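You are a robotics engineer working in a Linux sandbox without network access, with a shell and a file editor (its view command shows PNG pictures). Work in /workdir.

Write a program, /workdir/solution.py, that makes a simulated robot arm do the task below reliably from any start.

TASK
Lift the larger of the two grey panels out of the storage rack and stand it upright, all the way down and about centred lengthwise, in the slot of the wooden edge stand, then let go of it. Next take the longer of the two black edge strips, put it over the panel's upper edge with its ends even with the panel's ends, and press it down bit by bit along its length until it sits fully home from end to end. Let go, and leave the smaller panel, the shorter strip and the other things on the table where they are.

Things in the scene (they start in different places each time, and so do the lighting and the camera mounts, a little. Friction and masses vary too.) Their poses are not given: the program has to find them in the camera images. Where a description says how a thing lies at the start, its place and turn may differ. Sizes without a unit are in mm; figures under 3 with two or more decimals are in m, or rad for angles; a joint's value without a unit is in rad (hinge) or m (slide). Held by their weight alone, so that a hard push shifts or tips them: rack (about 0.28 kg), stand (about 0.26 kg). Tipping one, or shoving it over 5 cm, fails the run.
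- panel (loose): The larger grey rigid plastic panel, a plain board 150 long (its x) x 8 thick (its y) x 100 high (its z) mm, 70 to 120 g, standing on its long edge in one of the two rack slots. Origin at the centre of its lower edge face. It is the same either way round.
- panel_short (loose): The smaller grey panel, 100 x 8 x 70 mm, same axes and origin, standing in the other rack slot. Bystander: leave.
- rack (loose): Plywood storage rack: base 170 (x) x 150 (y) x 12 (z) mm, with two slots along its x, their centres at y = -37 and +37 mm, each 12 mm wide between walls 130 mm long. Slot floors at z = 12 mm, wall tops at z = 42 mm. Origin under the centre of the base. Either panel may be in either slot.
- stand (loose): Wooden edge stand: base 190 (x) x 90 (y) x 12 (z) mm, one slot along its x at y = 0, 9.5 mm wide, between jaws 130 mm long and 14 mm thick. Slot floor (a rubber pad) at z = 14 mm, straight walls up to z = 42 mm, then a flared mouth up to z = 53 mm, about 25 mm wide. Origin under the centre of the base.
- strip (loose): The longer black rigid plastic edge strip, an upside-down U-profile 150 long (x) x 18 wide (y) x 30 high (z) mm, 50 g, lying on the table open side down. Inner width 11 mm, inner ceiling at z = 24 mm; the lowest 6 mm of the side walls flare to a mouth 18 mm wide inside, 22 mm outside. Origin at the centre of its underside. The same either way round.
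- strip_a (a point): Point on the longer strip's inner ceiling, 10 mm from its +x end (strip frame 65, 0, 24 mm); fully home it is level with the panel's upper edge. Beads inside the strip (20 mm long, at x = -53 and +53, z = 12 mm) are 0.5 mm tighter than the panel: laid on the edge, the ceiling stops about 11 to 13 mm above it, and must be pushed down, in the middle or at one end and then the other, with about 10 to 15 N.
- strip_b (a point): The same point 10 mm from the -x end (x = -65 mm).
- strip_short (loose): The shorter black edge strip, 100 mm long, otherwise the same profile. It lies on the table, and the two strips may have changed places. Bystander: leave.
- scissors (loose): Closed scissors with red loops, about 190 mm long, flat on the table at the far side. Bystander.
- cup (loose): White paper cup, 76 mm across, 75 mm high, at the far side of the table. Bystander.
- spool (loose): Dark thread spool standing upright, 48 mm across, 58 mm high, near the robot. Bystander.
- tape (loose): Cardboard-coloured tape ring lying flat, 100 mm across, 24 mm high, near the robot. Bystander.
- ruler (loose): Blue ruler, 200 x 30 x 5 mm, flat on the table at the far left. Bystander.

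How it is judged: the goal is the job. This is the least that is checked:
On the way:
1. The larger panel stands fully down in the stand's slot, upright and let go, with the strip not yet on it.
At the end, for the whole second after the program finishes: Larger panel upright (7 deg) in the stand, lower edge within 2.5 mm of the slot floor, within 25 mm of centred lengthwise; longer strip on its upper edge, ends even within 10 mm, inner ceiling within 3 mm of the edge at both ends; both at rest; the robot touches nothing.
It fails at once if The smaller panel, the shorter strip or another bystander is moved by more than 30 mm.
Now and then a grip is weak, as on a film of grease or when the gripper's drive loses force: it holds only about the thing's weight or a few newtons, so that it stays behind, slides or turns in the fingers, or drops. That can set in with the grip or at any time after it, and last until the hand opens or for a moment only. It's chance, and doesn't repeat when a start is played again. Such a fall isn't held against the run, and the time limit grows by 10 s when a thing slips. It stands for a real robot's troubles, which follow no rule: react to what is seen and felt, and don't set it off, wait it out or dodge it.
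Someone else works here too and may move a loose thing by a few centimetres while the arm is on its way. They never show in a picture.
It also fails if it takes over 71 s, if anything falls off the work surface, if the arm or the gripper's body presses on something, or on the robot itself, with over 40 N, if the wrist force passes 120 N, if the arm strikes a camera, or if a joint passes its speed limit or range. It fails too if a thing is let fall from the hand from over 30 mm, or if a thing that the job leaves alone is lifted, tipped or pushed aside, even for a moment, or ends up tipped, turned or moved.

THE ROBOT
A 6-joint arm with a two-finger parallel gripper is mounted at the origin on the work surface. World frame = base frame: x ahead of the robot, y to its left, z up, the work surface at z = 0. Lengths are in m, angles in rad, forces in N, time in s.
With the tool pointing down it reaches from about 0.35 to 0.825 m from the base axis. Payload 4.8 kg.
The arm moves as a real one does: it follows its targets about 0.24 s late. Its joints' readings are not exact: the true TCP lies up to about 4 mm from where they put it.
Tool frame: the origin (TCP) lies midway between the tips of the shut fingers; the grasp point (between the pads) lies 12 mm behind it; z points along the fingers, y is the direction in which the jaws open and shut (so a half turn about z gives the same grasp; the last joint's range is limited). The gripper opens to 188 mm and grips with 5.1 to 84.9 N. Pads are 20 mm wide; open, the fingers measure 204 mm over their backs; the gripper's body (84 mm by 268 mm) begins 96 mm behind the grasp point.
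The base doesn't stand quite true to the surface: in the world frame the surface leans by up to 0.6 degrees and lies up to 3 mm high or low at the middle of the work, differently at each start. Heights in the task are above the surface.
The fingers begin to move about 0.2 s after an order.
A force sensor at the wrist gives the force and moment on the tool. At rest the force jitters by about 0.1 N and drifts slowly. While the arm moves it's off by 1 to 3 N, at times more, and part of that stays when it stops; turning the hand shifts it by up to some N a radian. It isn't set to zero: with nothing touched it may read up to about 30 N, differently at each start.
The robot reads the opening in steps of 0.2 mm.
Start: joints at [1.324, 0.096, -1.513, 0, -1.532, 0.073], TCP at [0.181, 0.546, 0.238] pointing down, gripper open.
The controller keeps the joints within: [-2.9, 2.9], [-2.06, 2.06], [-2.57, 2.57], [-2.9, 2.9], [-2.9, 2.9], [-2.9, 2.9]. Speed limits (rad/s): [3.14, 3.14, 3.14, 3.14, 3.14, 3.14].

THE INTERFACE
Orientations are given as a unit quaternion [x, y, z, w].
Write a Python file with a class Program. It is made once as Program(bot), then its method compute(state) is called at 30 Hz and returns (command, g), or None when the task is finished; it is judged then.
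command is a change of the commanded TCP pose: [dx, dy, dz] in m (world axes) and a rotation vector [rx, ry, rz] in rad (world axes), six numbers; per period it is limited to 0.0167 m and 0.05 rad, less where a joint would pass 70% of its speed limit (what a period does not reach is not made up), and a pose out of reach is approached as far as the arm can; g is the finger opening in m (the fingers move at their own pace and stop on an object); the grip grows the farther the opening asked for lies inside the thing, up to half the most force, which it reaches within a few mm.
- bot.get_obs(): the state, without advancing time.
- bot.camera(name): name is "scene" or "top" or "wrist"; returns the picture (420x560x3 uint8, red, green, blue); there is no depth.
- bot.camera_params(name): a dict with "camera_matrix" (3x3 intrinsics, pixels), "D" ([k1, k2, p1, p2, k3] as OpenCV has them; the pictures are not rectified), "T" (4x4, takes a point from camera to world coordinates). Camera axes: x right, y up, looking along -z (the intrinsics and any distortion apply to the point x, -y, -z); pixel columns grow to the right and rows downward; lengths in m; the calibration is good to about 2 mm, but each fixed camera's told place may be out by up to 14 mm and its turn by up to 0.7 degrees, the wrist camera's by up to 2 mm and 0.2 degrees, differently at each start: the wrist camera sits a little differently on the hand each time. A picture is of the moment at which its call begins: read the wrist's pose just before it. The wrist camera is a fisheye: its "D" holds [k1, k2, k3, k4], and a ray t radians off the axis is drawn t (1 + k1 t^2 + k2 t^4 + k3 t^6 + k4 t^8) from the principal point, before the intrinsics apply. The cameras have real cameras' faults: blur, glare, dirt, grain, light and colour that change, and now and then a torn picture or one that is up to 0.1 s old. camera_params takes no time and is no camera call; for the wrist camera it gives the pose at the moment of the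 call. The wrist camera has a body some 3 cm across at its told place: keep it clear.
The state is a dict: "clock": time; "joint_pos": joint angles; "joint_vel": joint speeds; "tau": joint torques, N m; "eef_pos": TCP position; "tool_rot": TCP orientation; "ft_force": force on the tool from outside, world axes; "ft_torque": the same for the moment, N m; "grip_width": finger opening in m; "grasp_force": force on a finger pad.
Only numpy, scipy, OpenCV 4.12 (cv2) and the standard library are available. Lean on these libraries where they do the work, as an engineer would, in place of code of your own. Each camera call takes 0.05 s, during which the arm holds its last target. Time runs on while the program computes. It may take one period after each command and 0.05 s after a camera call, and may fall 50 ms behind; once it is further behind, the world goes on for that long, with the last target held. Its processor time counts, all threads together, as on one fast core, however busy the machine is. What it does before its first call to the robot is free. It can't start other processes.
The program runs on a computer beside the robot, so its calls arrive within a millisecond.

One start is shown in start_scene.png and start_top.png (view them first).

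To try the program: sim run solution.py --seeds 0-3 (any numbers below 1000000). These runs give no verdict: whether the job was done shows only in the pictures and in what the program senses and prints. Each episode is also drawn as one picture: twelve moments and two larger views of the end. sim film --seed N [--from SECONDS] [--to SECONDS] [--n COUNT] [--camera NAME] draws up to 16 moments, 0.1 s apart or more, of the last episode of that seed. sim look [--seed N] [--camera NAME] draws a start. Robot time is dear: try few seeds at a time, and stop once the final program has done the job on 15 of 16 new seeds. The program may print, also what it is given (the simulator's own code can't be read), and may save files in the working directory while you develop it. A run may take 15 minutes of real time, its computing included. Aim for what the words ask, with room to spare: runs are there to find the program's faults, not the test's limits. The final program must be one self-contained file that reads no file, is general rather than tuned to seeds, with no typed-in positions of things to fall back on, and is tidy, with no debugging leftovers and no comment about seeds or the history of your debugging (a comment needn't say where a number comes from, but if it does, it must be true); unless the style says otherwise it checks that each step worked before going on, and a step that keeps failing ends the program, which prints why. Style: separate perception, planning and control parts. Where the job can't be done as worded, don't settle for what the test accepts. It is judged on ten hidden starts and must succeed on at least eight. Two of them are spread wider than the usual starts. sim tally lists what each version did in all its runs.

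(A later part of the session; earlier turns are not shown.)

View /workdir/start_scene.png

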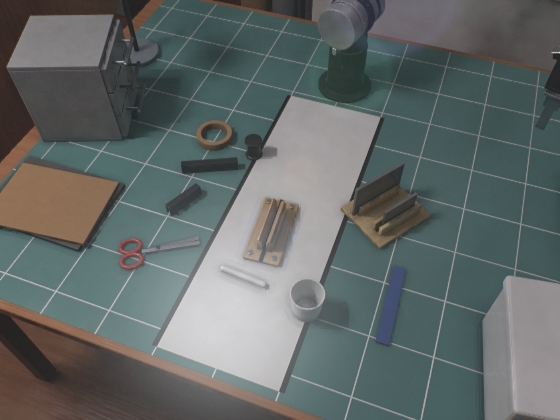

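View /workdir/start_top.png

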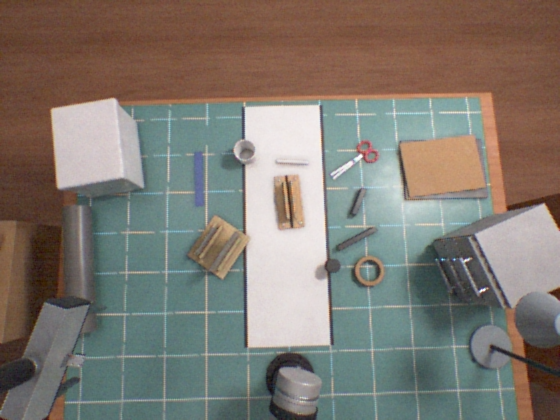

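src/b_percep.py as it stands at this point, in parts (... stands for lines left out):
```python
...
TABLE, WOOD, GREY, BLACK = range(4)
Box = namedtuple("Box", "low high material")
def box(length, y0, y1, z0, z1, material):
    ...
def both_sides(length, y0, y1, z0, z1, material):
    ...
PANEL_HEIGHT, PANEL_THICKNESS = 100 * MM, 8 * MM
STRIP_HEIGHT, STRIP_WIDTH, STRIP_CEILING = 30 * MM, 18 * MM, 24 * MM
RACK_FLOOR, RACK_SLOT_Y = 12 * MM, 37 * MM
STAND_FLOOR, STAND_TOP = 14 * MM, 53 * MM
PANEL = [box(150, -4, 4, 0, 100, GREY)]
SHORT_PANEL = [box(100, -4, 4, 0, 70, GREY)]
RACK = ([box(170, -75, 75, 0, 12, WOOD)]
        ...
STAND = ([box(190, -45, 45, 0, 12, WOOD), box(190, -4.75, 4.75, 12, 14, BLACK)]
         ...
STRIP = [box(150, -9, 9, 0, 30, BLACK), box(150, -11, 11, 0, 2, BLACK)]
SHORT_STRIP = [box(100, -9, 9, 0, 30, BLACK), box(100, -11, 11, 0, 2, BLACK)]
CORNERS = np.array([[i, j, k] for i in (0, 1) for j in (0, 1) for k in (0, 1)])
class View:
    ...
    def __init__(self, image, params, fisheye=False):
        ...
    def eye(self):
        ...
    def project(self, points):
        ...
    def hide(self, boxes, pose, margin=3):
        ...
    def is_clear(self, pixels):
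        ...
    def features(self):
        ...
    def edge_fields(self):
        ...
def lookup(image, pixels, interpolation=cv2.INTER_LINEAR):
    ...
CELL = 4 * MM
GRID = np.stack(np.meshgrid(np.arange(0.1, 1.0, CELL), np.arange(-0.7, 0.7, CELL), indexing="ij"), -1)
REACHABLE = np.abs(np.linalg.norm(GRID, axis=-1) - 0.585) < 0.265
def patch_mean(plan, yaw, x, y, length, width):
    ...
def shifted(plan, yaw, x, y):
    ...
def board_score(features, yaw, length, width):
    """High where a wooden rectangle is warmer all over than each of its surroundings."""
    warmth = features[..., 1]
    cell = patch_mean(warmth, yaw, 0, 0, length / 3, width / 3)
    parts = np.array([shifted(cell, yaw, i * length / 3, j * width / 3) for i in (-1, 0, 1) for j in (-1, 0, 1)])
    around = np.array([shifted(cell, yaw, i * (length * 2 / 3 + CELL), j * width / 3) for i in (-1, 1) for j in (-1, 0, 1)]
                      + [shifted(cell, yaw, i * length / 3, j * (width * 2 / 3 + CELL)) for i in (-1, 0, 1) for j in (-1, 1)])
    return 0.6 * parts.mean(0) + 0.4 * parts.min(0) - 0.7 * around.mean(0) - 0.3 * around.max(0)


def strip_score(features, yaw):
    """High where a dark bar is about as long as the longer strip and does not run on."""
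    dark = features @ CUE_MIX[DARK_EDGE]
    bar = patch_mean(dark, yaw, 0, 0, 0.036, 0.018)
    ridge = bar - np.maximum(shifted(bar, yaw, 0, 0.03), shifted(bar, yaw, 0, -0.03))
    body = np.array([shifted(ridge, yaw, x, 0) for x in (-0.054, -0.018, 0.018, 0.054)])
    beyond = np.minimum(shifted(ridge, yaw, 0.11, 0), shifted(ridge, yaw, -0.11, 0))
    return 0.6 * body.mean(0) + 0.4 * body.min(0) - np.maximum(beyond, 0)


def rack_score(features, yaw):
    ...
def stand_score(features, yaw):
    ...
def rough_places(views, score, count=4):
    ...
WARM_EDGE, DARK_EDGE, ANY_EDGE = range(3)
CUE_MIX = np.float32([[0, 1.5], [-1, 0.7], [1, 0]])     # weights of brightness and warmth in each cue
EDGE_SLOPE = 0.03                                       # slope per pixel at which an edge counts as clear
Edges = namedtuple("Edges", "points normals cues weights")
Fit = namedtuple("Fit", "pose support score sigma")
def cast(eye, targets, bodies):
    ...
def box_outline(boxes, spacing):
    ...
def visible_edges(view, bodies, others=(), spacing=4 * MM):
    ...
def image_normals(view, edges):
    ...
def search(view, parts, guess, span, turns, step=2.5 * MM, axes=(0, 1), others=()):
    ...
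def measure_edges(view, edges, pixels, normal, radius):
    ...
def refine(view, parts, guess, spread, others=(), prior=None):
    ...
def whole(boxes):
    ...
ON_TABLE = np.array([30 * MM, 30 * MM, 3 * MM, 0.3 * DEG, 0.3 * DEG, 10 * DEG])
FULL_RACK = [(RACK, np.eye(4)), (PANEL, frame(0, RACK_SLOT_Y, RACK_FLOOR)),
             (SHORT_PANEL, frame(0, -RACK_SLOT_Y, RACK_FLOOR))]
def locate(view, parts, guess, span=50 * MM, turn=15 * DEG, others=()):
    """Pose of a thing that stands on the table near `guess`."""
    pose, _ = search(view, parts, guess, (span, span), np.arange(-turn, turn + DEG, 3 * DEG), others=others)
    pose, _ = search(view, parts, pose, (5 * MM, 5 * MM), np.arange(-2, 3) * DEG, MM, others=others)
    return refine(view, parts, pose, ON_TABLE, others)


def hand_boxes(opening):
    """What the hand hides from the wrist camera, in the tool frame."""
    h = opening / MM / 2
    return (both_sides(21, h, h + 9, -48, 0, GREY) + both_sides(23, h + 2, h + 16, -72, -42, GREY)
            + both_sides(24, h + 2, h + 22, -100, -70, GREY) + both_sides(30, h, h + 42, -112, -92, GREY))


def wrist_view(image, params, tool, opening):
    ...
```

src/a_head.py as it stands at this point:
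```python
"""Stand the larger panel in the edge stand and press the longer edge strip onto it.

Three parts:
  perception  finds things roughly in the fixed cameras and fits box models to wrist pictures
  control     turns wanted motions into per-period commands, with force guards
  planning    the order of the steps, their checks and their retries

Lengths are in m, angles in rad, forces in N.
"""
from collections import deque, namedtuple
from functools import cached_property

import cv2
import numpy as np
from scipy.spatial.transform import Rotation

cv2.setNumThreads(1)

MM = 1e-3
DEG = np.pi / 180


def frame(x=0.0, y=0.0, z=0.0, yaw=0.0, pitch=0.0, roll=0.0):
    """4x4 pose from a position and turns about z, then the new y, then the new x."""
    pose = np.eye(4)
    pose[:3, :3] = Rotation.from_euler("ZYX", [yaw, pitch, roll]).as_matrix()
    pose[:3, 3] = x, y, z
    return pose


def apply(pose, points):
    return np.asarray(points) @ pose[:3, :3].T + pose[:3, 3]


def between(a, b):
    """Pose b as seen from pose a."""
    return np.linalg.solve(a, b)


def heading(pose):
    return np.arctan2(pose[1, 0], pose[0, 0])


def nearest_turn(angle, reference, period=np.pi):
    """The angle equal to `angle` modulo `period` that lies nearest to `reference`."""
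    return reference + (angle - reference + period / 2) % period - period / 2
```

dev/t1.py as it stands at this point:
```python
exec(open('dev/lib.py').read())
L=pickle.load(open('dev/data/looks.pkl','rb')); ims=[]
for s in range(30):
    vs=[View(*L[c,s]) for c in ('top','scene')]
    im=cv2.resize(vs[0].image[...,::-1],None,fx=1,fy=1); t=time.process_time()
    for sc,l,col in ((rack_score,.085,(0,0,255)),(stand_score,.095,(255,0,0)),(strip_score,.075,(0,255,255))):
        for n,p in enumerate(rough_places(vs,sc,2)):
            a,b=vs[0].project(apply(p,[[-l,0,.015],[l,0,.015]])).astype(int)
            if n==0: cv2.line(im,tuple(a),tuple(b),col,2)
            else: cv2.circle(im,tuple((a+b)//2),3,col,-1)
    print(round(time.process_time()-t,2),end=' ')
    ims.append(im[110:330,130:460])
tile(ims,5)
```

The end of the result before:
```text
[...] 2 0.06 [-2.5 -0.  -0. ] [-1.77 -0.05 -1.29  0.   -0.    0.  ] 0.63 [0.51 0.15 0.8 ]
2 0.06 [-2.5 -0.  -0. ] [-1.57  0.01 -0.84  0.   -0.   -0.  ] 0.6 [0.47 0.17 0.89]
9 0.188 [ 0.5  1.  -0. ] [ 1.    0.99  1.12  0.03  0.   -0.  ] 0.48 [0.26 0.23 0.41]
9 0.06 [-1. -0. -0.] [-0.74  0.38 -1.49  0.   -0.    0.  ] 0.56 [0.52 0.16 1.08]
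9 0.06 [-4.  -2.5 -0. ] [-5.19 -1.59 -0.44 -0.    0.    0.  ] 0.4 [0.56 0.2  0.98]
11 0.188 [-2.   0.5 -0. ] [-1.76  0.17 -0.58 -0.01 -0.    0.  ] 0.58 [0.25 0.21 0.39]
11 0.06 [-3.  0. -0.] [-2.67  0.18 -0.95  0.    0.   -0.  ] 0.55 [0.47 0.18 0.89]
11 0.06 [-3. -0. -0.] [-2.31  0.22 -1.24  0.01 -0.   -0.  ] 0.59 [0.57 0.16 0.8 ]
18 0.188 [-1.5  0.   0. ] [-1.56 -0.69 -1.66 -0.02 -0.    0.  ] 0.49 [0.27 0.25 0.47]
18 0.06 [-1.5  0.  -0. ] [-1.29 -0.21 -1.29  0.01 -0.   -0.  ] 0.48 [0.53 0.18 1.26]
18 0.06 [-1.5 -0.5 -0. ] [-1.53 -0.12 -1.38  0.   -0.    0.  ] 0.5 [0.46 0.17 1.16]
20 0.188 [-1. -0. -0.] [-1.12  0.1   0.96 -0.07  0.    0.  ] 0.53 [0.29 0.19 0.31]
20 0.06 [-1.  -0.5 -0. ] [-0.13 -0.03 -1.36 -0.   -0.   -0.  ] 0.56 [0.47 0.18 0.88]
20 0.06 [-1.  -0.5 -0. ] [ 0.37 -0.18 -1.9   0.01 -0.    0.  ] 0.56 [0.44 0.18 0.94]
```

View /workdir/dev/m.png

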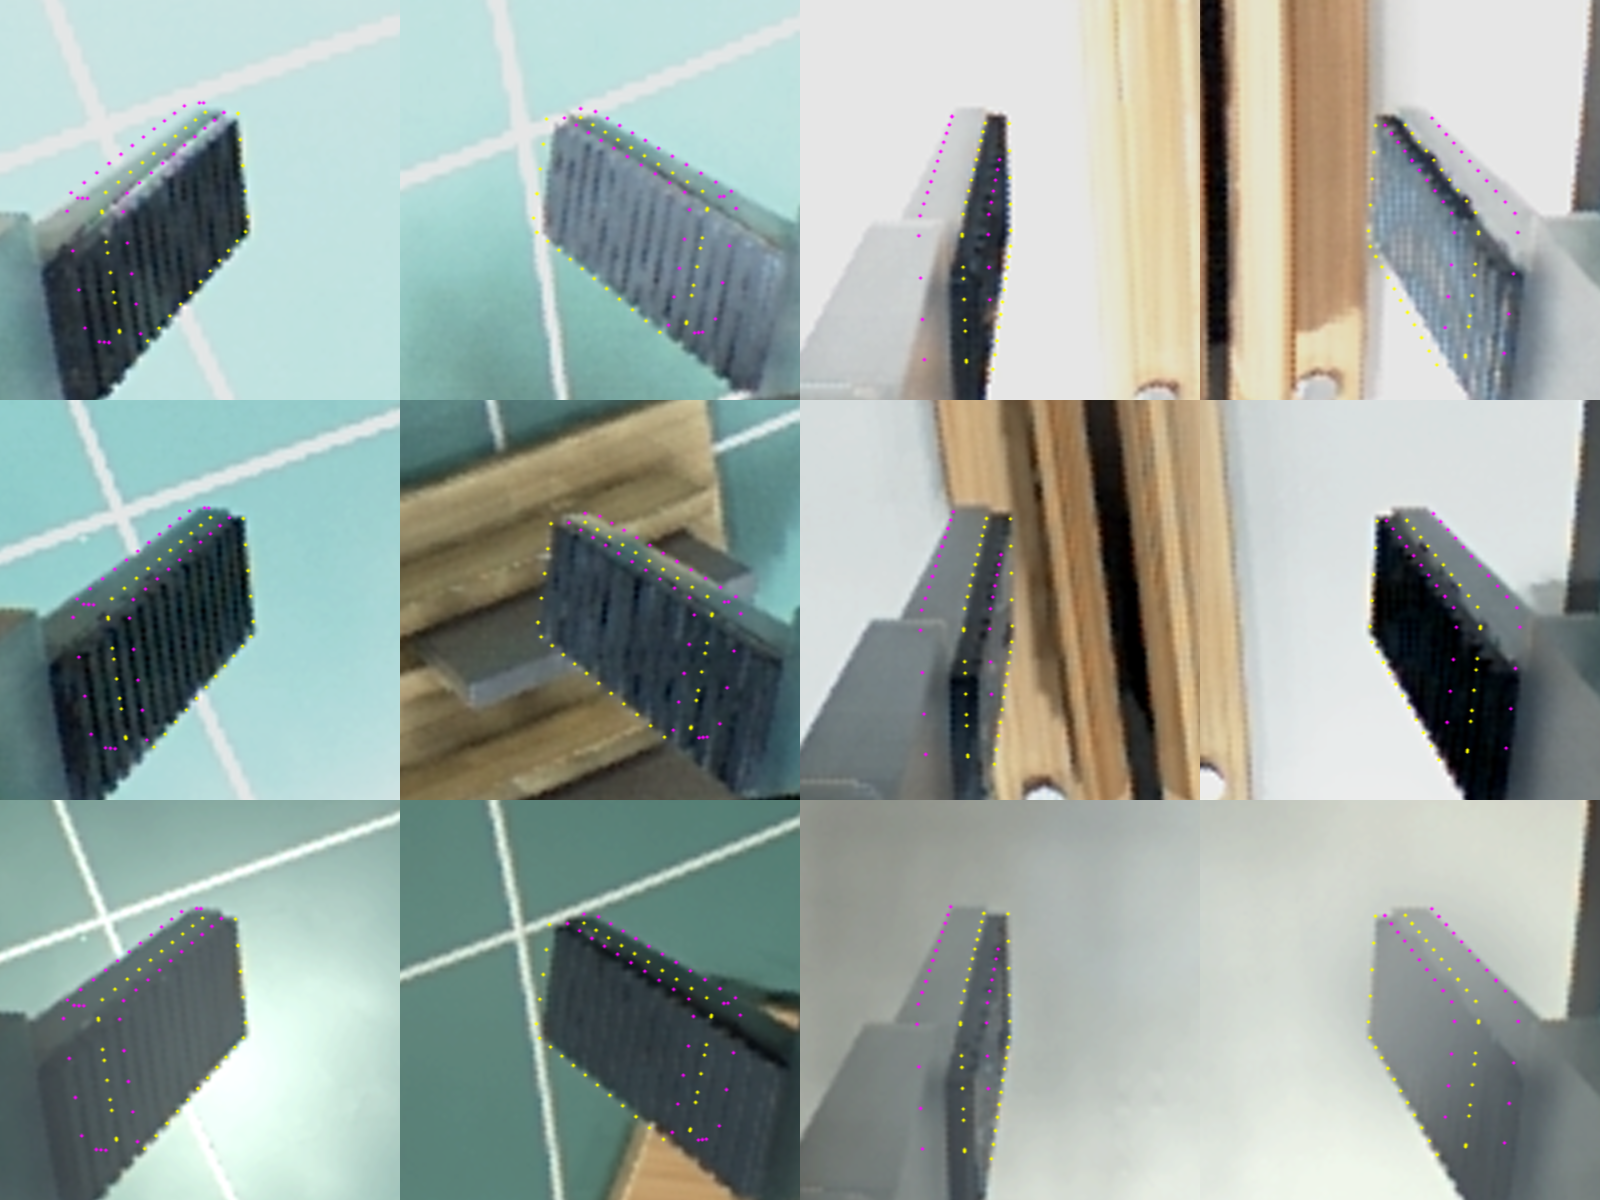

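```bash
cd /workdir; python3 - <<'E'
s=open('src/b_percep.py').read()
s=s[:s.index('def hand_boxes')]
s=s.replace("""0.7 * around.mean(0) - 0.3 * around.max(0)""","""0.3 * around.mean(0) - 0.7 * np.sort(around, 0)[-4]""")
s=s.replace("""    ridge = bar - np.maximum(shifted(bar, yaw, 0, 0.03), shifted(bar, yaw, 0, -0.03))
""","""    ridge = np.tanh(2 * (bar - np.maximum(shifted(bar, yaw, 0, 0.03), shifted(bar, yaw, 0, -0.03))))
""")
s=s.replace("return 0.6 * body.mean(0) + 0.4 * body.min(0) - np","return 0.4 * body.mean(0) + 0.6 * body.min(0) - np")
s+='''def locate_panel(view, slot, holder):
    """Pose of the larger panel standing in `slot`; `holder` is the (boxes, pose) around it."""
    pose, _ = search(view, whole(PANEL), slot, (30 * MM, 4 * MM), [0], MM, others=[holder])
    spread = np.array([30 * MM, MM, 1.5 * MM, 2 * DEG, 0.4 * DEG, 1 * DEG])
    return refine(view, whole(PANEL), pose, spread, [holder], prior=slot)


def locate_rack(view, guess):
    """Pose of the rack, turned so that the larger panel is in its +y slot."""
    fits = [locate(view, FULL_RACK, guess @ frame(yaw=k * np.pi)) for k in range(2)]
    if max(f.support for f in fits) < 0.65:
        fits += [locate(view, FULL_RACK, guess @ frame(yaw=(k + 0.5) * np.pi)) for k in range(2)]
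    return max(fits, key=lambda f: f.score)


def locate_held(view, boxes, guess):
    """Pose of a thing between the pads, where it can only slide and turn in their plane."""
    spread = np.array([10 * MM, 0.2 * MM, 10 * MM, 0.1 * DEG, 6 * DEG, 0.2 * DEG])
    fit = refine(view, whole(boxes), guess, spread)
    if fit.support < 0.7:
        pose, _ = search(view, whole(boxes), guess, (20 * MM, 30 * MM), np.arange(-30, 31, 5) * DEG, axes=(0, 2))
        other = refine(view, whole(boxes), pose, spread)
        if other.support > fit.support + 0.15:
            return other
    return fit


class Eyes:
    """The three cameras. Calibrates the wrist camera's mount against the finger pads."""

    def __init__(self, bot):
        self.bot = bot
        self.mount_errors = []

    def overview(self):
        return [View(self.bot.camera(name), self.bot.camera_params(name)) for name in ("top", "scene")]

    def wrist(self, calibrate=False):
        """A wrist picture with the hand masked out, and the tool pose at which it was taken."""
        state = self.bot.get_obs()
        params = self.bot.camera_params("wrist")
        view = View(self.bot.camera("wrist"), params, fisheye=True)
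        tool, half = tool_pose(state), state["grip_width"] / MM / 2
        if calibrate:
            self.calibrate(View(view.image, params, fisheye=True), tool, half)
        if self.mount_errors:
            view.pose[:3, 3] -= tool[:3, 1] * np.median(self.mount_errors)
        for part in ((20, half, half + 8, -62, 0), (21, half + 3, half + 14, -75, -52),
                     (22, half + 3, half + 20, -100, -72), (26, half, half + 40, -112, -98)):
            view.hide(both_sides(*part, GREY), tool)
        rim = view.project(apply(tool, [[0.0145, y, -0.108] for y in np.linspace(-0.14, 0.11, 15)]))
        rows, columns = view.clear.shape
        cv2.fillPoly(view.clear, [np.vstack([rim, [[columns, rows], [0, rows]]]).astype(np.int32)], 0)
        return view, tool

    def calibrate(self, view, tool, half):
        """The pads lie evenly about the tool's centre plane: any offset seen is the mount's."""
        pads = whole(both_sides(19, half, half + 3, -62, 0, BLACK))
        view.hide(both_sides(20, half + 4, half + 20, -100, 0, GREY), tool, margin=1)
        pose, _ = search(view, pads, tool, (3 * MM, 3 * MM), [0], 0.5 * MM)
        fit = refine(view, pads, pose, np.array([3 * MM, 3 * MM, 2 * MM, 0.01 * DEG, 0.01 * DEG, 0.1 * DEG]))
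        if fit.support > 0.4:
            self.mount_errors.append(between(tool, fit.pose)[1, 3])


'''
open('src/b_percep.py','w').write(s)
s=open('src/a_head.py').read()
s=s.replace('''def apply(''','''def tool_pose(state):
    pose = frame(*state["eef_pos"])
    pose[:3, :3] = Rotation.from_quat(state["tool_rot"]).as_matrix()
    return pose


def apply(''')
open('src/a_head.py','w').write(s)
E
cat > src/c_control.py <<'E'
# ======================================================================================
# Control
# ======================================================================================

PERIOD = 1 / 30
GRIP_DELAY = 0.2


class StepFailed(Exception):
    """A step did not work; the message says what was seen or felt."""


def pointing_down(position, yaw):
    return frame(*position, yaw, 0, np.pi)


def raised(pose, height):
    """`pose` with its origin at the given world height."""
    pose = pose.copy()
    pose[2, 3] = height
    return pose


def gap(a, b):
    """World translation and rotation vector that lead from pose a to pose b."""
    return b[:3, 3] - a[:3, 3], Rotation.from_matrix(b[:3, :3] @ a[:3, :3].T).as_rotvec()


class Arm:
    """Motion primitives. Each is a generator that yields one command per period."""

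    def __init__(self, state):
        self.forces = deque(maxlen=6)
        self.update(state)
        self.target = self.tool
        self.opening = state["grip_width"]
        self.force_zero = self.forces[-1]
        self.synchronised = False

    def update(self, state):
        self.state = state
        self.tool = tool_pose(state)
        self.forces.append(np.asarray(state["ft_force"], float))

    @property
    def clock(self):
        return self.state["clock"]

    @property
    def width(self):
        return self.state["grip_width"]

    @property
    def height(self):
        return self.tool[2, 3]

    @property
    def force(self):
        return np.mean(list(self.forces)[-2:], axis=0) - self.force_zero

    def tare(self):
        self.force_zero = np.mean(self.forces, axis=0)

    def step(self, pose):
        command = np.concatenate(gap(self.target, pose))
        self.target = pose
        yield command

    def wait(self, seconds):
        end = self.clock + seconds
        while self.clock < end:
            yield np.zeros(6)

    def settle(self, tolerance=1.2 * MM, timeout=1.0):
        """Wait in free space until the arm has come to rest at its target."""
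        end = self.clock + timeout
        recent = deque(maxlen=4)
        yield from self.wait(0.15)
        while self.clock < end:
            recent.append(self.tool[:3, 3])
            still = len(recent) == 4 and np.linalg.norm(recent[-1] - recent[0]) < 0.4 * tolerance
            if still and self.synchronised and np.linalg.norm(gap(self.tool, self.target)[0]) < tolerance:
                return
            yield np.zeros(6)
        if not self.synchronised:
            # The controller's first target is not exactly the first reading; at rest they agree.
            self.target, self.synchronised = self.tool, True

    def move(self, *goals, speed=0.35, acceleration=1.0, watch=None):
        """Go through the poses with rounded corners. `watch` is called every period and may raise."""
        legs, start, begin = [], self.target, 0.0
        for goal in goals:
            shift, turn = gap(start, goal)
            length, angle = np.linalg.norm(shift), np.linalg.norm(turn)
            duration = max(1.5 * length / speed, np.sqrt(6 * length / acceleration) * 0.8,
                           1.5 * angle / 1.2, np.sqrt(angle), 0.1)
            if legs:
                begin -= 0.25 * min(duration, legs[-1][1])
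            legs.append((begin, duration, shift, turn))
            start, begin = goal, begin + duration
        origin = self.target
        for n in range(1, int(begin / PERIOD) + 2):
            pose = origin.copy()
            for first, duration, shift, turn in legs:
                u = np.clip((n * PERIOD - first) / duration, 0, 1)
                share = u * u * (3 - 2 * u)
                pose[:3, 3] += share * shift
                pose[:3, :3] = Rotation.from_rotvec(share * turn).as_matrix() @ pose[:3, :3]
            yield from self.step(pose)
            if watch:
                watch()

    def lower(self, floor, speed, limit):
        """Go straight down to the height `floor`, slowing as the force nears `limit`.

        Returns the height at which the force reached the limit, or None if it never did.
        """
        deadline = None
        while deadline is None or self.clock < deadline:
            push = self.force[2]
            if push > limit:
                stopped = self.height
                if self.target[2, 3] < stopped:
                    yield from self.step(raised(self.target, min(stopped, self.target[2, 3] + 15 * MM)))
                return stopped
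            pace = speed * np.clip(1.2 - push / limit, 0.3, 1)
            height = max(floor, self.target[2, 3] - pace * PERIOD)
            if height == floor and deadline is None:
                deadline = self.clock + 0.35
            yield from self.step(raised(self.target, height))
        return None

    def set_fingers(self, opening):
        """Order an opening and wait until the fingers have stopped."""
        self.opening = opening
        yield from self.wait(GRIP_DELAY + 0.08)
        end = self.clock + 1.2
        recent = deque(maxlen=4)
        while self.clock < end and (len(recent) < 4 or np.ptp(recent) > 0.5 * MM):
            recent.append(self.width)
            yield np.zeros(6)


E
cat > src/e_plan.py <<'E'
# ======================================================================================
# Planning
# ======================================================================================

TRAVEL_HEIGHT = 0.165           # of the TCP: the hand and what it holds clear everything on the table
LOOK_OPENING = 0.12
PANEL_GRIP = 45 * MM            # how far the fingertips reach down over the thing
STRIP_GRIP = 20 * MM
GOOD_SUPPORT = 0.55


def aligned(pose, yaw):
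    """The same pose of a thing that is alike both ways round, with its x axis nearest to `yaw`."""
    return pose if np.cos(heading(pose) - yaw) >= 0 else pose @ frame(yaw=np.pi)


def outward(pose):
    return aligned(pose, np.arctan2(pose[1, 3], pose[0, 3]))


def hand_over(pose, height, x=0.0, y=0.0):
    """Tool pose pointing down at a point of the thing, with the jaws across it."""
    return pointing_down(apply(pose, [x, y, height]), heading(pose))


def look_pose(pose, height, side=18 * MM):
    """Tool pose from which the wrist camera sees the whole of a thing."""
    goal = raised(hand_over(pose, 0, -45 * MM, -side), height)
    radius = np.linalg.norm(goal[:2, 3])
    goal[:2, 3] *= np.clip(radius, 0.37, 0.8) / radius
    return goal


def differs(a, b, distance, angle):
    change = between(a, b)
    return np.linalg.norm(change[:2, 3]) > distance or abs(heading(change)) > angle


class Job:
    def __init__(self, arm, eyes):
        self.arm, self.eyes = arm, eyes
        self.held = None
        self.rack = self.stand = self.panel = None

    def say(self, text):
        print(f"{self.arm.clock:5.1f} s  {text}")

    def run(self):
        self.views = self.eyes.overview()
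        self.eyes.wrist(calibrate=True)
        try:
            yield from self.pick_panel()
            yield from self.stand_panel()
            yield from self.pick_strip()
            yield from self.lay_strip()
            yield from self.press_strip()
            self.say("done")
        except StepFailed as reason:
            self.say(f"giving up: {reason}")

    def travel(self, goal, **options):
        arm = self.arm
        route = [goal]
        if np.linalg.norm(gap(arm.target, goal)[0][:2]) > 0.01 and arm.target[2, 3] < TRAVEL_HEIGHT - 0.01:
            route.insert(0, raised(arm.target, TRAVEL_HEIGHT))
        yield from arm.move(*route, **options)
        yield from arm.settle()

    def look(self, calibrate=False):
        view, tool = self.eyes.wrist(calibrate)
        if self.held:
            view.hide(self.held[0], tool @ self.held[1], margin=4)
        return view

    def check_held(self):
        boxes, grip = self.held
        view, tool = self.eyes.wrist()
        fit = locate_held(view, boxes, tool @ grip)
        self.note("held", view, boxes, fit, between(tool, fit.pose))
        return between(tool, fit.pose)

    def note(self, *a):
        pass

    def pick_panel(self):
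        arm = self.arm
        arm.opening = LOOK_OPENING
        for guess in rough_places(self.views, rack_score):
            yield from self.travel(look_pose(outward(guess), 0.18))
            view = self.look(True)
            fit = locate_rack(view, guess)
            self.note("rack", view, RACK, fit)
            if fit.support > GOOD_SUPPORT:
                break
        else:
            raise StepFailed("no rack")
        self.rack = fit.pose
        for n in range(4):
            fit = locate_panel(view, self.rack @ FULL_RACK[1][1], (RACK, self.rack))
            self.note("panel", view, PANEL, fit)
            panel = aligned(fit.pose, heading(arm.tool))
            above = hand_over(panel, PANEL_HEIGHT + 15 * MM)
            if n and not differs(arm.tool, above, 6 * MM, 3 * DEG):
                break
            arm.opening = 0.045
            yield from self.travel(above)
            view = self.look(True)
            fit = locate(view, FULL_RACK, self.rack)
            self.note("rack", view, RACK, fit)
            self.rack = fit.pose
        grasp = hand_over(panel, PANEL_HEIGHT - PANEL_GRIP)
        arm.tare()
        yield from arm.move(raised(grasp, above[2, 3] - 5 * MM))
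        if (yield from arm.lower(grasp[2, 3], 0.09, 10)):
            raise StepFailed("hit")
        yield from arm.set_fingers(0)
        self.say(f"width {arm.width} {arm.state['grasp_force']} {arm.force} {self.eyes.mount_errors}")
        self.held = PANEL, frame(between(arm.tool, panel)[0, 3], 0, between(arm.tool, panel)[2, 3], roll=np.pi)
        self.check_held()
        yield from arm.move(raised(arm.target, arm.target[2, 3] + 20 * MM))
        yield from arm.settle(3 * MM)
        self.check_held()

    def stand_panel(self):
        arm = self.arm
        for guess in rough_places(self.views, stand_score):
            guess = outward(guess)
            yield from self.travel(look_pose(guess, TRAVEL_HEIGHT))
            view = self.look()
            fit = locate(view, whole(STAND), guess)
            self.note("stand", view, STAND, fit)
            if fit.support > GOOD_SUPPORT:
                break
        else:
            raise StepFailed("no stand")
        self.check_held()
        grip = self.held[1]
        for n in range(4):
            self.stand = fit.pose
            seat = hand_over(self.stand, STAND_FLOOR + grip[2, 3], -grip[0, 3])
            above = raised(seat, seat[2, 3] + STAND_TOP - STAND_FLOOR + 14 * MM)
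            if n and not differs(arm.tool, above, 3 * MM, 1.5 * DEG):
                break
            yield from arm.move(above)
            yield from arm.settle()
            view = self.look()
            fit = locate(view, whole(STAND), self.stand)
            self.note("stand", view, STAND, fit)
        self.check_held()
        arm.tare()
        yield from arm.move(above)
        stop = yield from arm.lower(seat[2, 3] - 8 * MM, 0.028, 7)
        self.say(f"seat {stop} {seat[2, 3]} {arm.force}")
        yield from arm.wait(0.2)
        self.check_held()
        yield from arm.set_fingers(0.03)
        self.held = None
        arm.opening = 0.06
        yield from self.travel(look_pose(self.stand, TRAVEL_HEIGHT))
        self.see_panel()

    def see_panel(self):
        view = self.look()
        slot = frame(z=STAND_FLOOR)
        fit = locate(view, [(STAND, np.eye(4)), (PANEL, slot)], self.stand)
        self.note("stand", view, STAND, fit)
        self.stand = fit.pose
        fit = locate_panel(view, self.stand @ slot, (STAND, self.stand))
        self.panel = between(self.stand, fit.pose)
        self.note("panel", view, PANEL, fit, self.panel)

    def pick_strip(self):
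        arm = self.arm
        arm.opening = LOOK_OPENING
        for guess in rough_places(self.views, strip_score):
            guess = raised(outward(guess), self.stand[2, 3])
            yield from self.travel(look_pose(guess, TRAVEL_HEIGHT))
            view = self.look()
            fit = locate(view, whole(STRIP), guess, turn=24 * DEG)
            short = locate(view, whole(SHORT_STRIP), fit.pose, 30 * MM, 0)
            self.note("strip", view, STRIP, fit)
            self.note("short", view, SHORT_STRIP, short)
            if fit.support > GOOD_SUPPORT and fit.score > short.score:
                break
        else:
            raise StepFailed("no strip")
        arm.opening = 0.034
        for n in range(4):
            strip = fit.pose
            above = hand_over(strip, 0.075)
            if n and not differs(arm.tool, above, 4 * MM, 3 * DEG):
                break
            yield from arm.move(raised(above, 0.125), above)
            yield from arm.settle()
            view = self.look()
            fit = locate(view, whole(STRIP), strip)
            self.note("strip", view, STRIP, fit)
        grasp = hand_over(strip, STRIP_HEIGHT - STRIP_GRIP)
        arm.tare()
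        yield from arm.move(raised(grasp, above[2, 3] - 5 * MM))
        if (yield from arm.lower(grasp[2, 3], 0.07, 10)):
            raise StepFailed("hit")
        yield from arm.set_fingers(0)
        self.say(f"width {arm.width} {arm.state['grasp_force']} {arm.force}")
        self.held = STRIP, frame(between(arm.tool, strip)[0, 3], 0, between(arm.tool, strip)[2, 3], roll=np.pi)
        self.check_held()
        yield from arm.move(raised(arm.target, arm.target[2, 3] + 20 * MM))
        yield from arm.settle(3 * MM)
        self.check_held()

    def lay_strip(self):
        arm = self.arm
        yield from self.travel(look_pose(self.stand, TRAVEL_HEIGHT, 28 * MM))
        self.see_panel()
        self.check_held()
        grip = self.held[1]
        for n in range(4):
            panel = self.stand @ self.panel
            home = hand_over(panel, PANEL_HEIGHT, -grip[0, 3])
            home[2, 3] += grip[2, 3] - STRIP_CEILING
            above = raised(home, home[2, 3] + STRIP_CEILING + 12 * MM)
            if n and not differs(arm.tool, above, 3 * MM, 1.5 * DEG):
                break
            yield from arm.move(above)
            yield from arm.settle()
            view = self.look()
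            fit = locate(view, [(STAND, np.eye(4)), (PANEL, self.panel)], self.stand)
            self.note("stand", view, STAND, fit)
            self.stand = fit.pose
        arm.tare()
        yield from arm.move(above)
        stop = yield from arm.lower(home[2, 3] + 4 * MM, 0.025, 20)
        self.say(f"lay {stop} {arm.height} {home[2, 3]} {arm.force}")
        self.check_held()
        yield from arm.set_fingers(0.034)
        self.held = None

    def press_strip(self):
        arm = self.arm
        panel = self.stand @ self.panel
        top = PANEL_HEIGHT + STRIP_HEIGHT - STRIP_CEILING
        yield from arm.move(hand_over(panel, top + 22 * MM))
        arm.opening = 0
        clearance = 18 * MM
        for x in (-55 * MM, 0, 55 * MM):
            yield from arm.move(raised(arm.target, hand_over(panel, top + clearance)[2, 3]), hand_over(panel, top + clearance, x))
            yield from arm.settle(3 * MM)
            arm.tare()
            level = hand_over(panel, top, x)[2, 3]
            stop = yield from arm.lower(level - 12 * MM, 0.025, 22)
            self.say(f"press {stop} {level} {arm.force}")
            clearance = 12 * MM
        yield from arm.move(raised(arm.target, TRAVEL_HEIGHT))
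        arm.opening = 0.06
        yield from self.travel(look_pose(self.stand, TRAVEL_HEIGHT))
        view = self.look()
        fit = locate(view, whole(STRIP), panel @ frame(z=PANEL_HEIGHT - STRIP_CEILING), 20 * MM, 0)
        self.note("final", view, STRIP, fit, between(panel, fit.pose))


class Program:
    def __init__(self, bot):
        self.arm = Arm(bot.get_obs())
        self.job = Job(self.arm, Eyes(bot))
        self.commands = self.job.run()

    def compute(self, state):
        self.arm.update(state)
        command = next(self.commands, None)
        return None if command is None else (command, self.arm.opening)
E
cat > dev/wrap.py <<'E'


import pickle
np.set_printoptions(precision=2,suppress=True,linewidth=200)
def _desc(T): return np.r_[T[:3,3]*1e3,Rotation.from_matrix(T[:3,:3]).as_euler('ZYX',degrees=True)]
_P=Program
class _Bot:
    def __init__(s,b): s.b=b; s.pics=[]
    def get_obs(s): return s.b.get_obs()
    def camera_params(s,n): return s.b.camera_params(n)
    def camera(s,n):
        o=s.b.get_obs(); p=s.b.camera_params(n); im=s.b.camera(n); s.pics.append((n,p,im,o)); return im
class Program(_P):
    def __init__(s,bot):
        s.b=_Bot(bot); s.log=[]; s.notes=[]
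        super().__init__(s.b)
        def note(name,view,boxes,fit,rel=None):
            print(f"   {s.arm.clock:5.1f} {name:6s}",_desc(fit.pose if rel is None else rel),f"sup {fit.support:.2f} sc {fit.score:.0f}",fit.sigma[:3]*1e3)
            s.notes.append((s.arm.clock,name,len(s.b.pics)-1,view.pose.copy(),view.clear.copy(),[tuple(b) for b in boxes],fit.pose,fit.support))
        s.job.note=note
    def save(s):
        f='dev/data/r_%d.pkl'%int(abs(s.b.pics[0][1]['T'][0,3])*1e6)
        pickle.dump((s.b.pics,s.log,s.notes),open(f,'wb')); print('SAVED',f)
    def compute(s,st):
        try: r=super().compute(st)
        except Exception:
            s.save(); raise
        if r is None or st['clock']>85: s.save(); return None
        s.log.append((st,s.arm.target,s.arm.opening,s.arm.force))
        return r
E
cat > dev/go.sh <<'E'
cd /workdir; cat src/*.py dev/wrap.py > dev/run.py; sim run dev/run.py --seeds $1 > dev/out.txt 2>&1
awk '/^seed [0-9]+:/{s=$2; sub(":","",s)} /SAVED/{system("mv " $2 " dev/data/run" s ".pkl")}' dev/out.txt; grep -v "SAVED" dev/out.txt; cat dev/out.txt >> dev/all.txt
E
cat > dev/show.py <<'E'
import sys
exec(open('dev/lib.py').read())
pics,log,notes=pickle.load(open(f'dev/data/run{sys.argv[1]}.pkl','rb'))
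ims=[]
t0,t1=(float(sys.argv[2]),float(sys.argv[3])) if len(sys.argv)>2 else (0,99)
for t,name,i,pose,clear,boxes,P,sup in notes:
    if not t0<=t<=t1: continue
    v=View(pics[i][2],pics[i][1],pics[i][0]=='wrist'); v.pose=pose; v.clear=clear
    im=draw(v,[([Box(*b) for b in boxes],P)],k=2,size=(240,320),center=(290,165))
    cv2.putText(im,f'{t:.1f} {name} {sup:.2f}',(5,25),0,0.9,(0,255,0),2); ims.append(im)
n=4 if len(ims)<=8 else 6
if n==6: ims=[cv2.resize(i,None,fx=.65,fy=.65,interpolation=cv2.INTER_AREA) for i in ims]
tile(ims,n)
E
python3 dev/t1.py; cp dev/m.png dev/m2.png; bash dev/go.sh 2; python3 dev/show.py 2
```

View /workdir/dev/m.png

View /workdir/dev/m2.png

```text
2.22 1.92 1.87 2.0 1.93 1.88 1.75 1.67 1.61 1.71 1.83 1.87 1.7 1.61 1.59 1.58 1.93 1.91 2.27 2.14 2.13 1.85 1.99 1.6 1.62 1.6 1.81 1.65 1.64 1.58 seed 2: ran (47.37 s, 2.2 s of it while the program computed)
  peaks (forces smoothed over 0.04 s; joint_speed as a share of its limit): {'wrist_N': 28.9, 'joint_speed': 0.41}; upsets: ['stand was moved 19 mm at 10.7 s']
  printed:
         3.6 rack   [572.87 356.38   4.38 -19.74  -0.03   0.19] sup 0.78 sc 168 [0.26 0.23 0.78]
         3.6 panel  [583.54 391.94  16.19 -19.93  -0.05   0.57] sup 0.80 sc 49 [0.77 0.69 1.17]
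         5.0 rack   [572.95 356.53   4.07 -19.71   0.03   0.44] sup 0.80 sc 143 [0.27 0.27 0.72]
         5.0 panel  [582.99 391.81  16.28 -19.84   0.05   0.37] sup 0.88 sc 63 [0.83 0.31 1.47]
      6.8 s  width 0.007807000000000001 42.36412525177002 [-0.16 -0.21  0.22] [np.float64(-9.212819518640001e-05), np.float64(-0.00016377433442663305), np.float64(-0.00032477783515225594)]
         6.8 held   [  -0.85   -0.     55.45   -0.01   -0.28 -179.99] sup 0.82 sc 25 [5.87 0.19 3.82]
         7.6 held   [  -1.96    0.03   54.41   -0.01   -0.97 -180.  ] sup 0.72 sc 19 [5.93 0.19 4.13]
        13.6 stand  [ 707.74 -474.22    0.07    5.72    0.     -0.  ] sup 0.42 sc 12 [0.8  0.39 2.8 ]
        17.6 stand  [567.25 367.24   0.14 -21.01   0.     0.  ] sup 0.39 sc 10 [0.64 0.41 2.24]
        19.8 stand  [516.66   2.17  -1.08  18.74  -0.01   0.02] sup 0.91 sc 85 [0.42 0.24 1.19]
        19.8 held   [  -0.12    0.     55.99   -0.      0.03 -179.99] sup 0.91 sc 30 [5.76 0.19 3.78]
        20.9 stand  [516.7    2.36  -1.92  18.52  -0.01   0.04] sup 0.93 sc 69 [0.39 0.23 1.41]
        20.9 held   [  -0.33   -0.01   56.      0.     -0.04 -179.98] sup 0.91 sc 30 [5.82 0.19 3.77]
     23.4 s  seat 0.06980485152164614 0.06721661044163589 [-1.18  0.56 13.33]
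        23.6 held   [ -1.41   0.04  53.84   0.01  -0.35 180.  ] sup 0.80 sc 23 [5.84 0.19 4.03]
        25.6 stand  [516.67   2.21  -1.11  18.64   0.02   0.12] sup 0.81 sc 97 [0.37 0.23 1.07]
        25.6 panel  [-0.24 -0.02 14.63 -0.25  0.02  0.11] sup 0.67 sc 27 [0.88 0.96 1.27]
        27.7 strip  [ 549.88 -288.63   -0.25   48.61    0.     -0.01] sup 0.87 sc 57 [0.54 0.25 1.8 ]
        27.7 short  [ 566.45 -269.94    0.23   48.79    0.     -0.01] sup 0.78 sc 34 [0.73 0.3  2.87]
        29.2 strip  [ 549.72 -288.22    0.01   48.62   -0.01    0.03] sup 0.90 sc 75 [0.46 0.18 1.88]
     31.1 s  width 0.017724 42.44976505637169 [-0.23  0.13  0.74]
        31.1 held   [ -0.03  -0.02   9.24  -0.02   0.24 180.  ] sup 0.91 sc 37 [0.76 0.17 2.79]
        31.9 held   [  0.02   0.    10.77   0.01   0.19 180.  ] sup 0.95 sc 40 [0.74 0.17 2.46]
        34.3 stand  [516.87   2.25  -1.57  18.75   0.06  -0.08] sup 0.83 sc 97 [0.37 0.27 1.2 ]
        34.3 panel  [ 0.01 -0.03 14.11 -0.05 -0.   -0.06] sup 0.76 sc 38 [0.89 0.76 1.46]
        34.3 held   [  0.36   0.06  12.3    0.06   0.66 180.  ] sup 0.90 sc 36 [1.52 0.17 2.71]
        35.4 stand  [516.8    2.4   -2.25  18.61   0.06  -0.07] sup 0.94 sc 61 [0.41 0.27 1.49]
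     37.4 s  lay None 0.10547056279629904 0.09805212616938011 [-0.27  0.16 11.13]
        37.4 held   [ -0.03   0.05  11.09   0.06   0.26 180.  ] sup 0.72 sc 25 [0.75 0.18 2.36]
     40.5 s  press 0.12157847328498435 0.11792629285034151 [-6.06  0.47 26.1 ]
     42.4 s  press 0.1216686243800441 0.11786464691209182 [-1.43  0.2  25.58]
     44.4 s  press 0.12195084332151003 0.11780300097384214 [-1.85  0.27 25.64]
        46.0 final  [ 0.76 -0.54 77.87 -0.05  0.01 -0.01] sup 0.92 sc 55 [0.46 0.21 1.32]
     46.0 s  done
seed 2 drawn, picture: /workdir/pics/film_9_2.png
1 run
```

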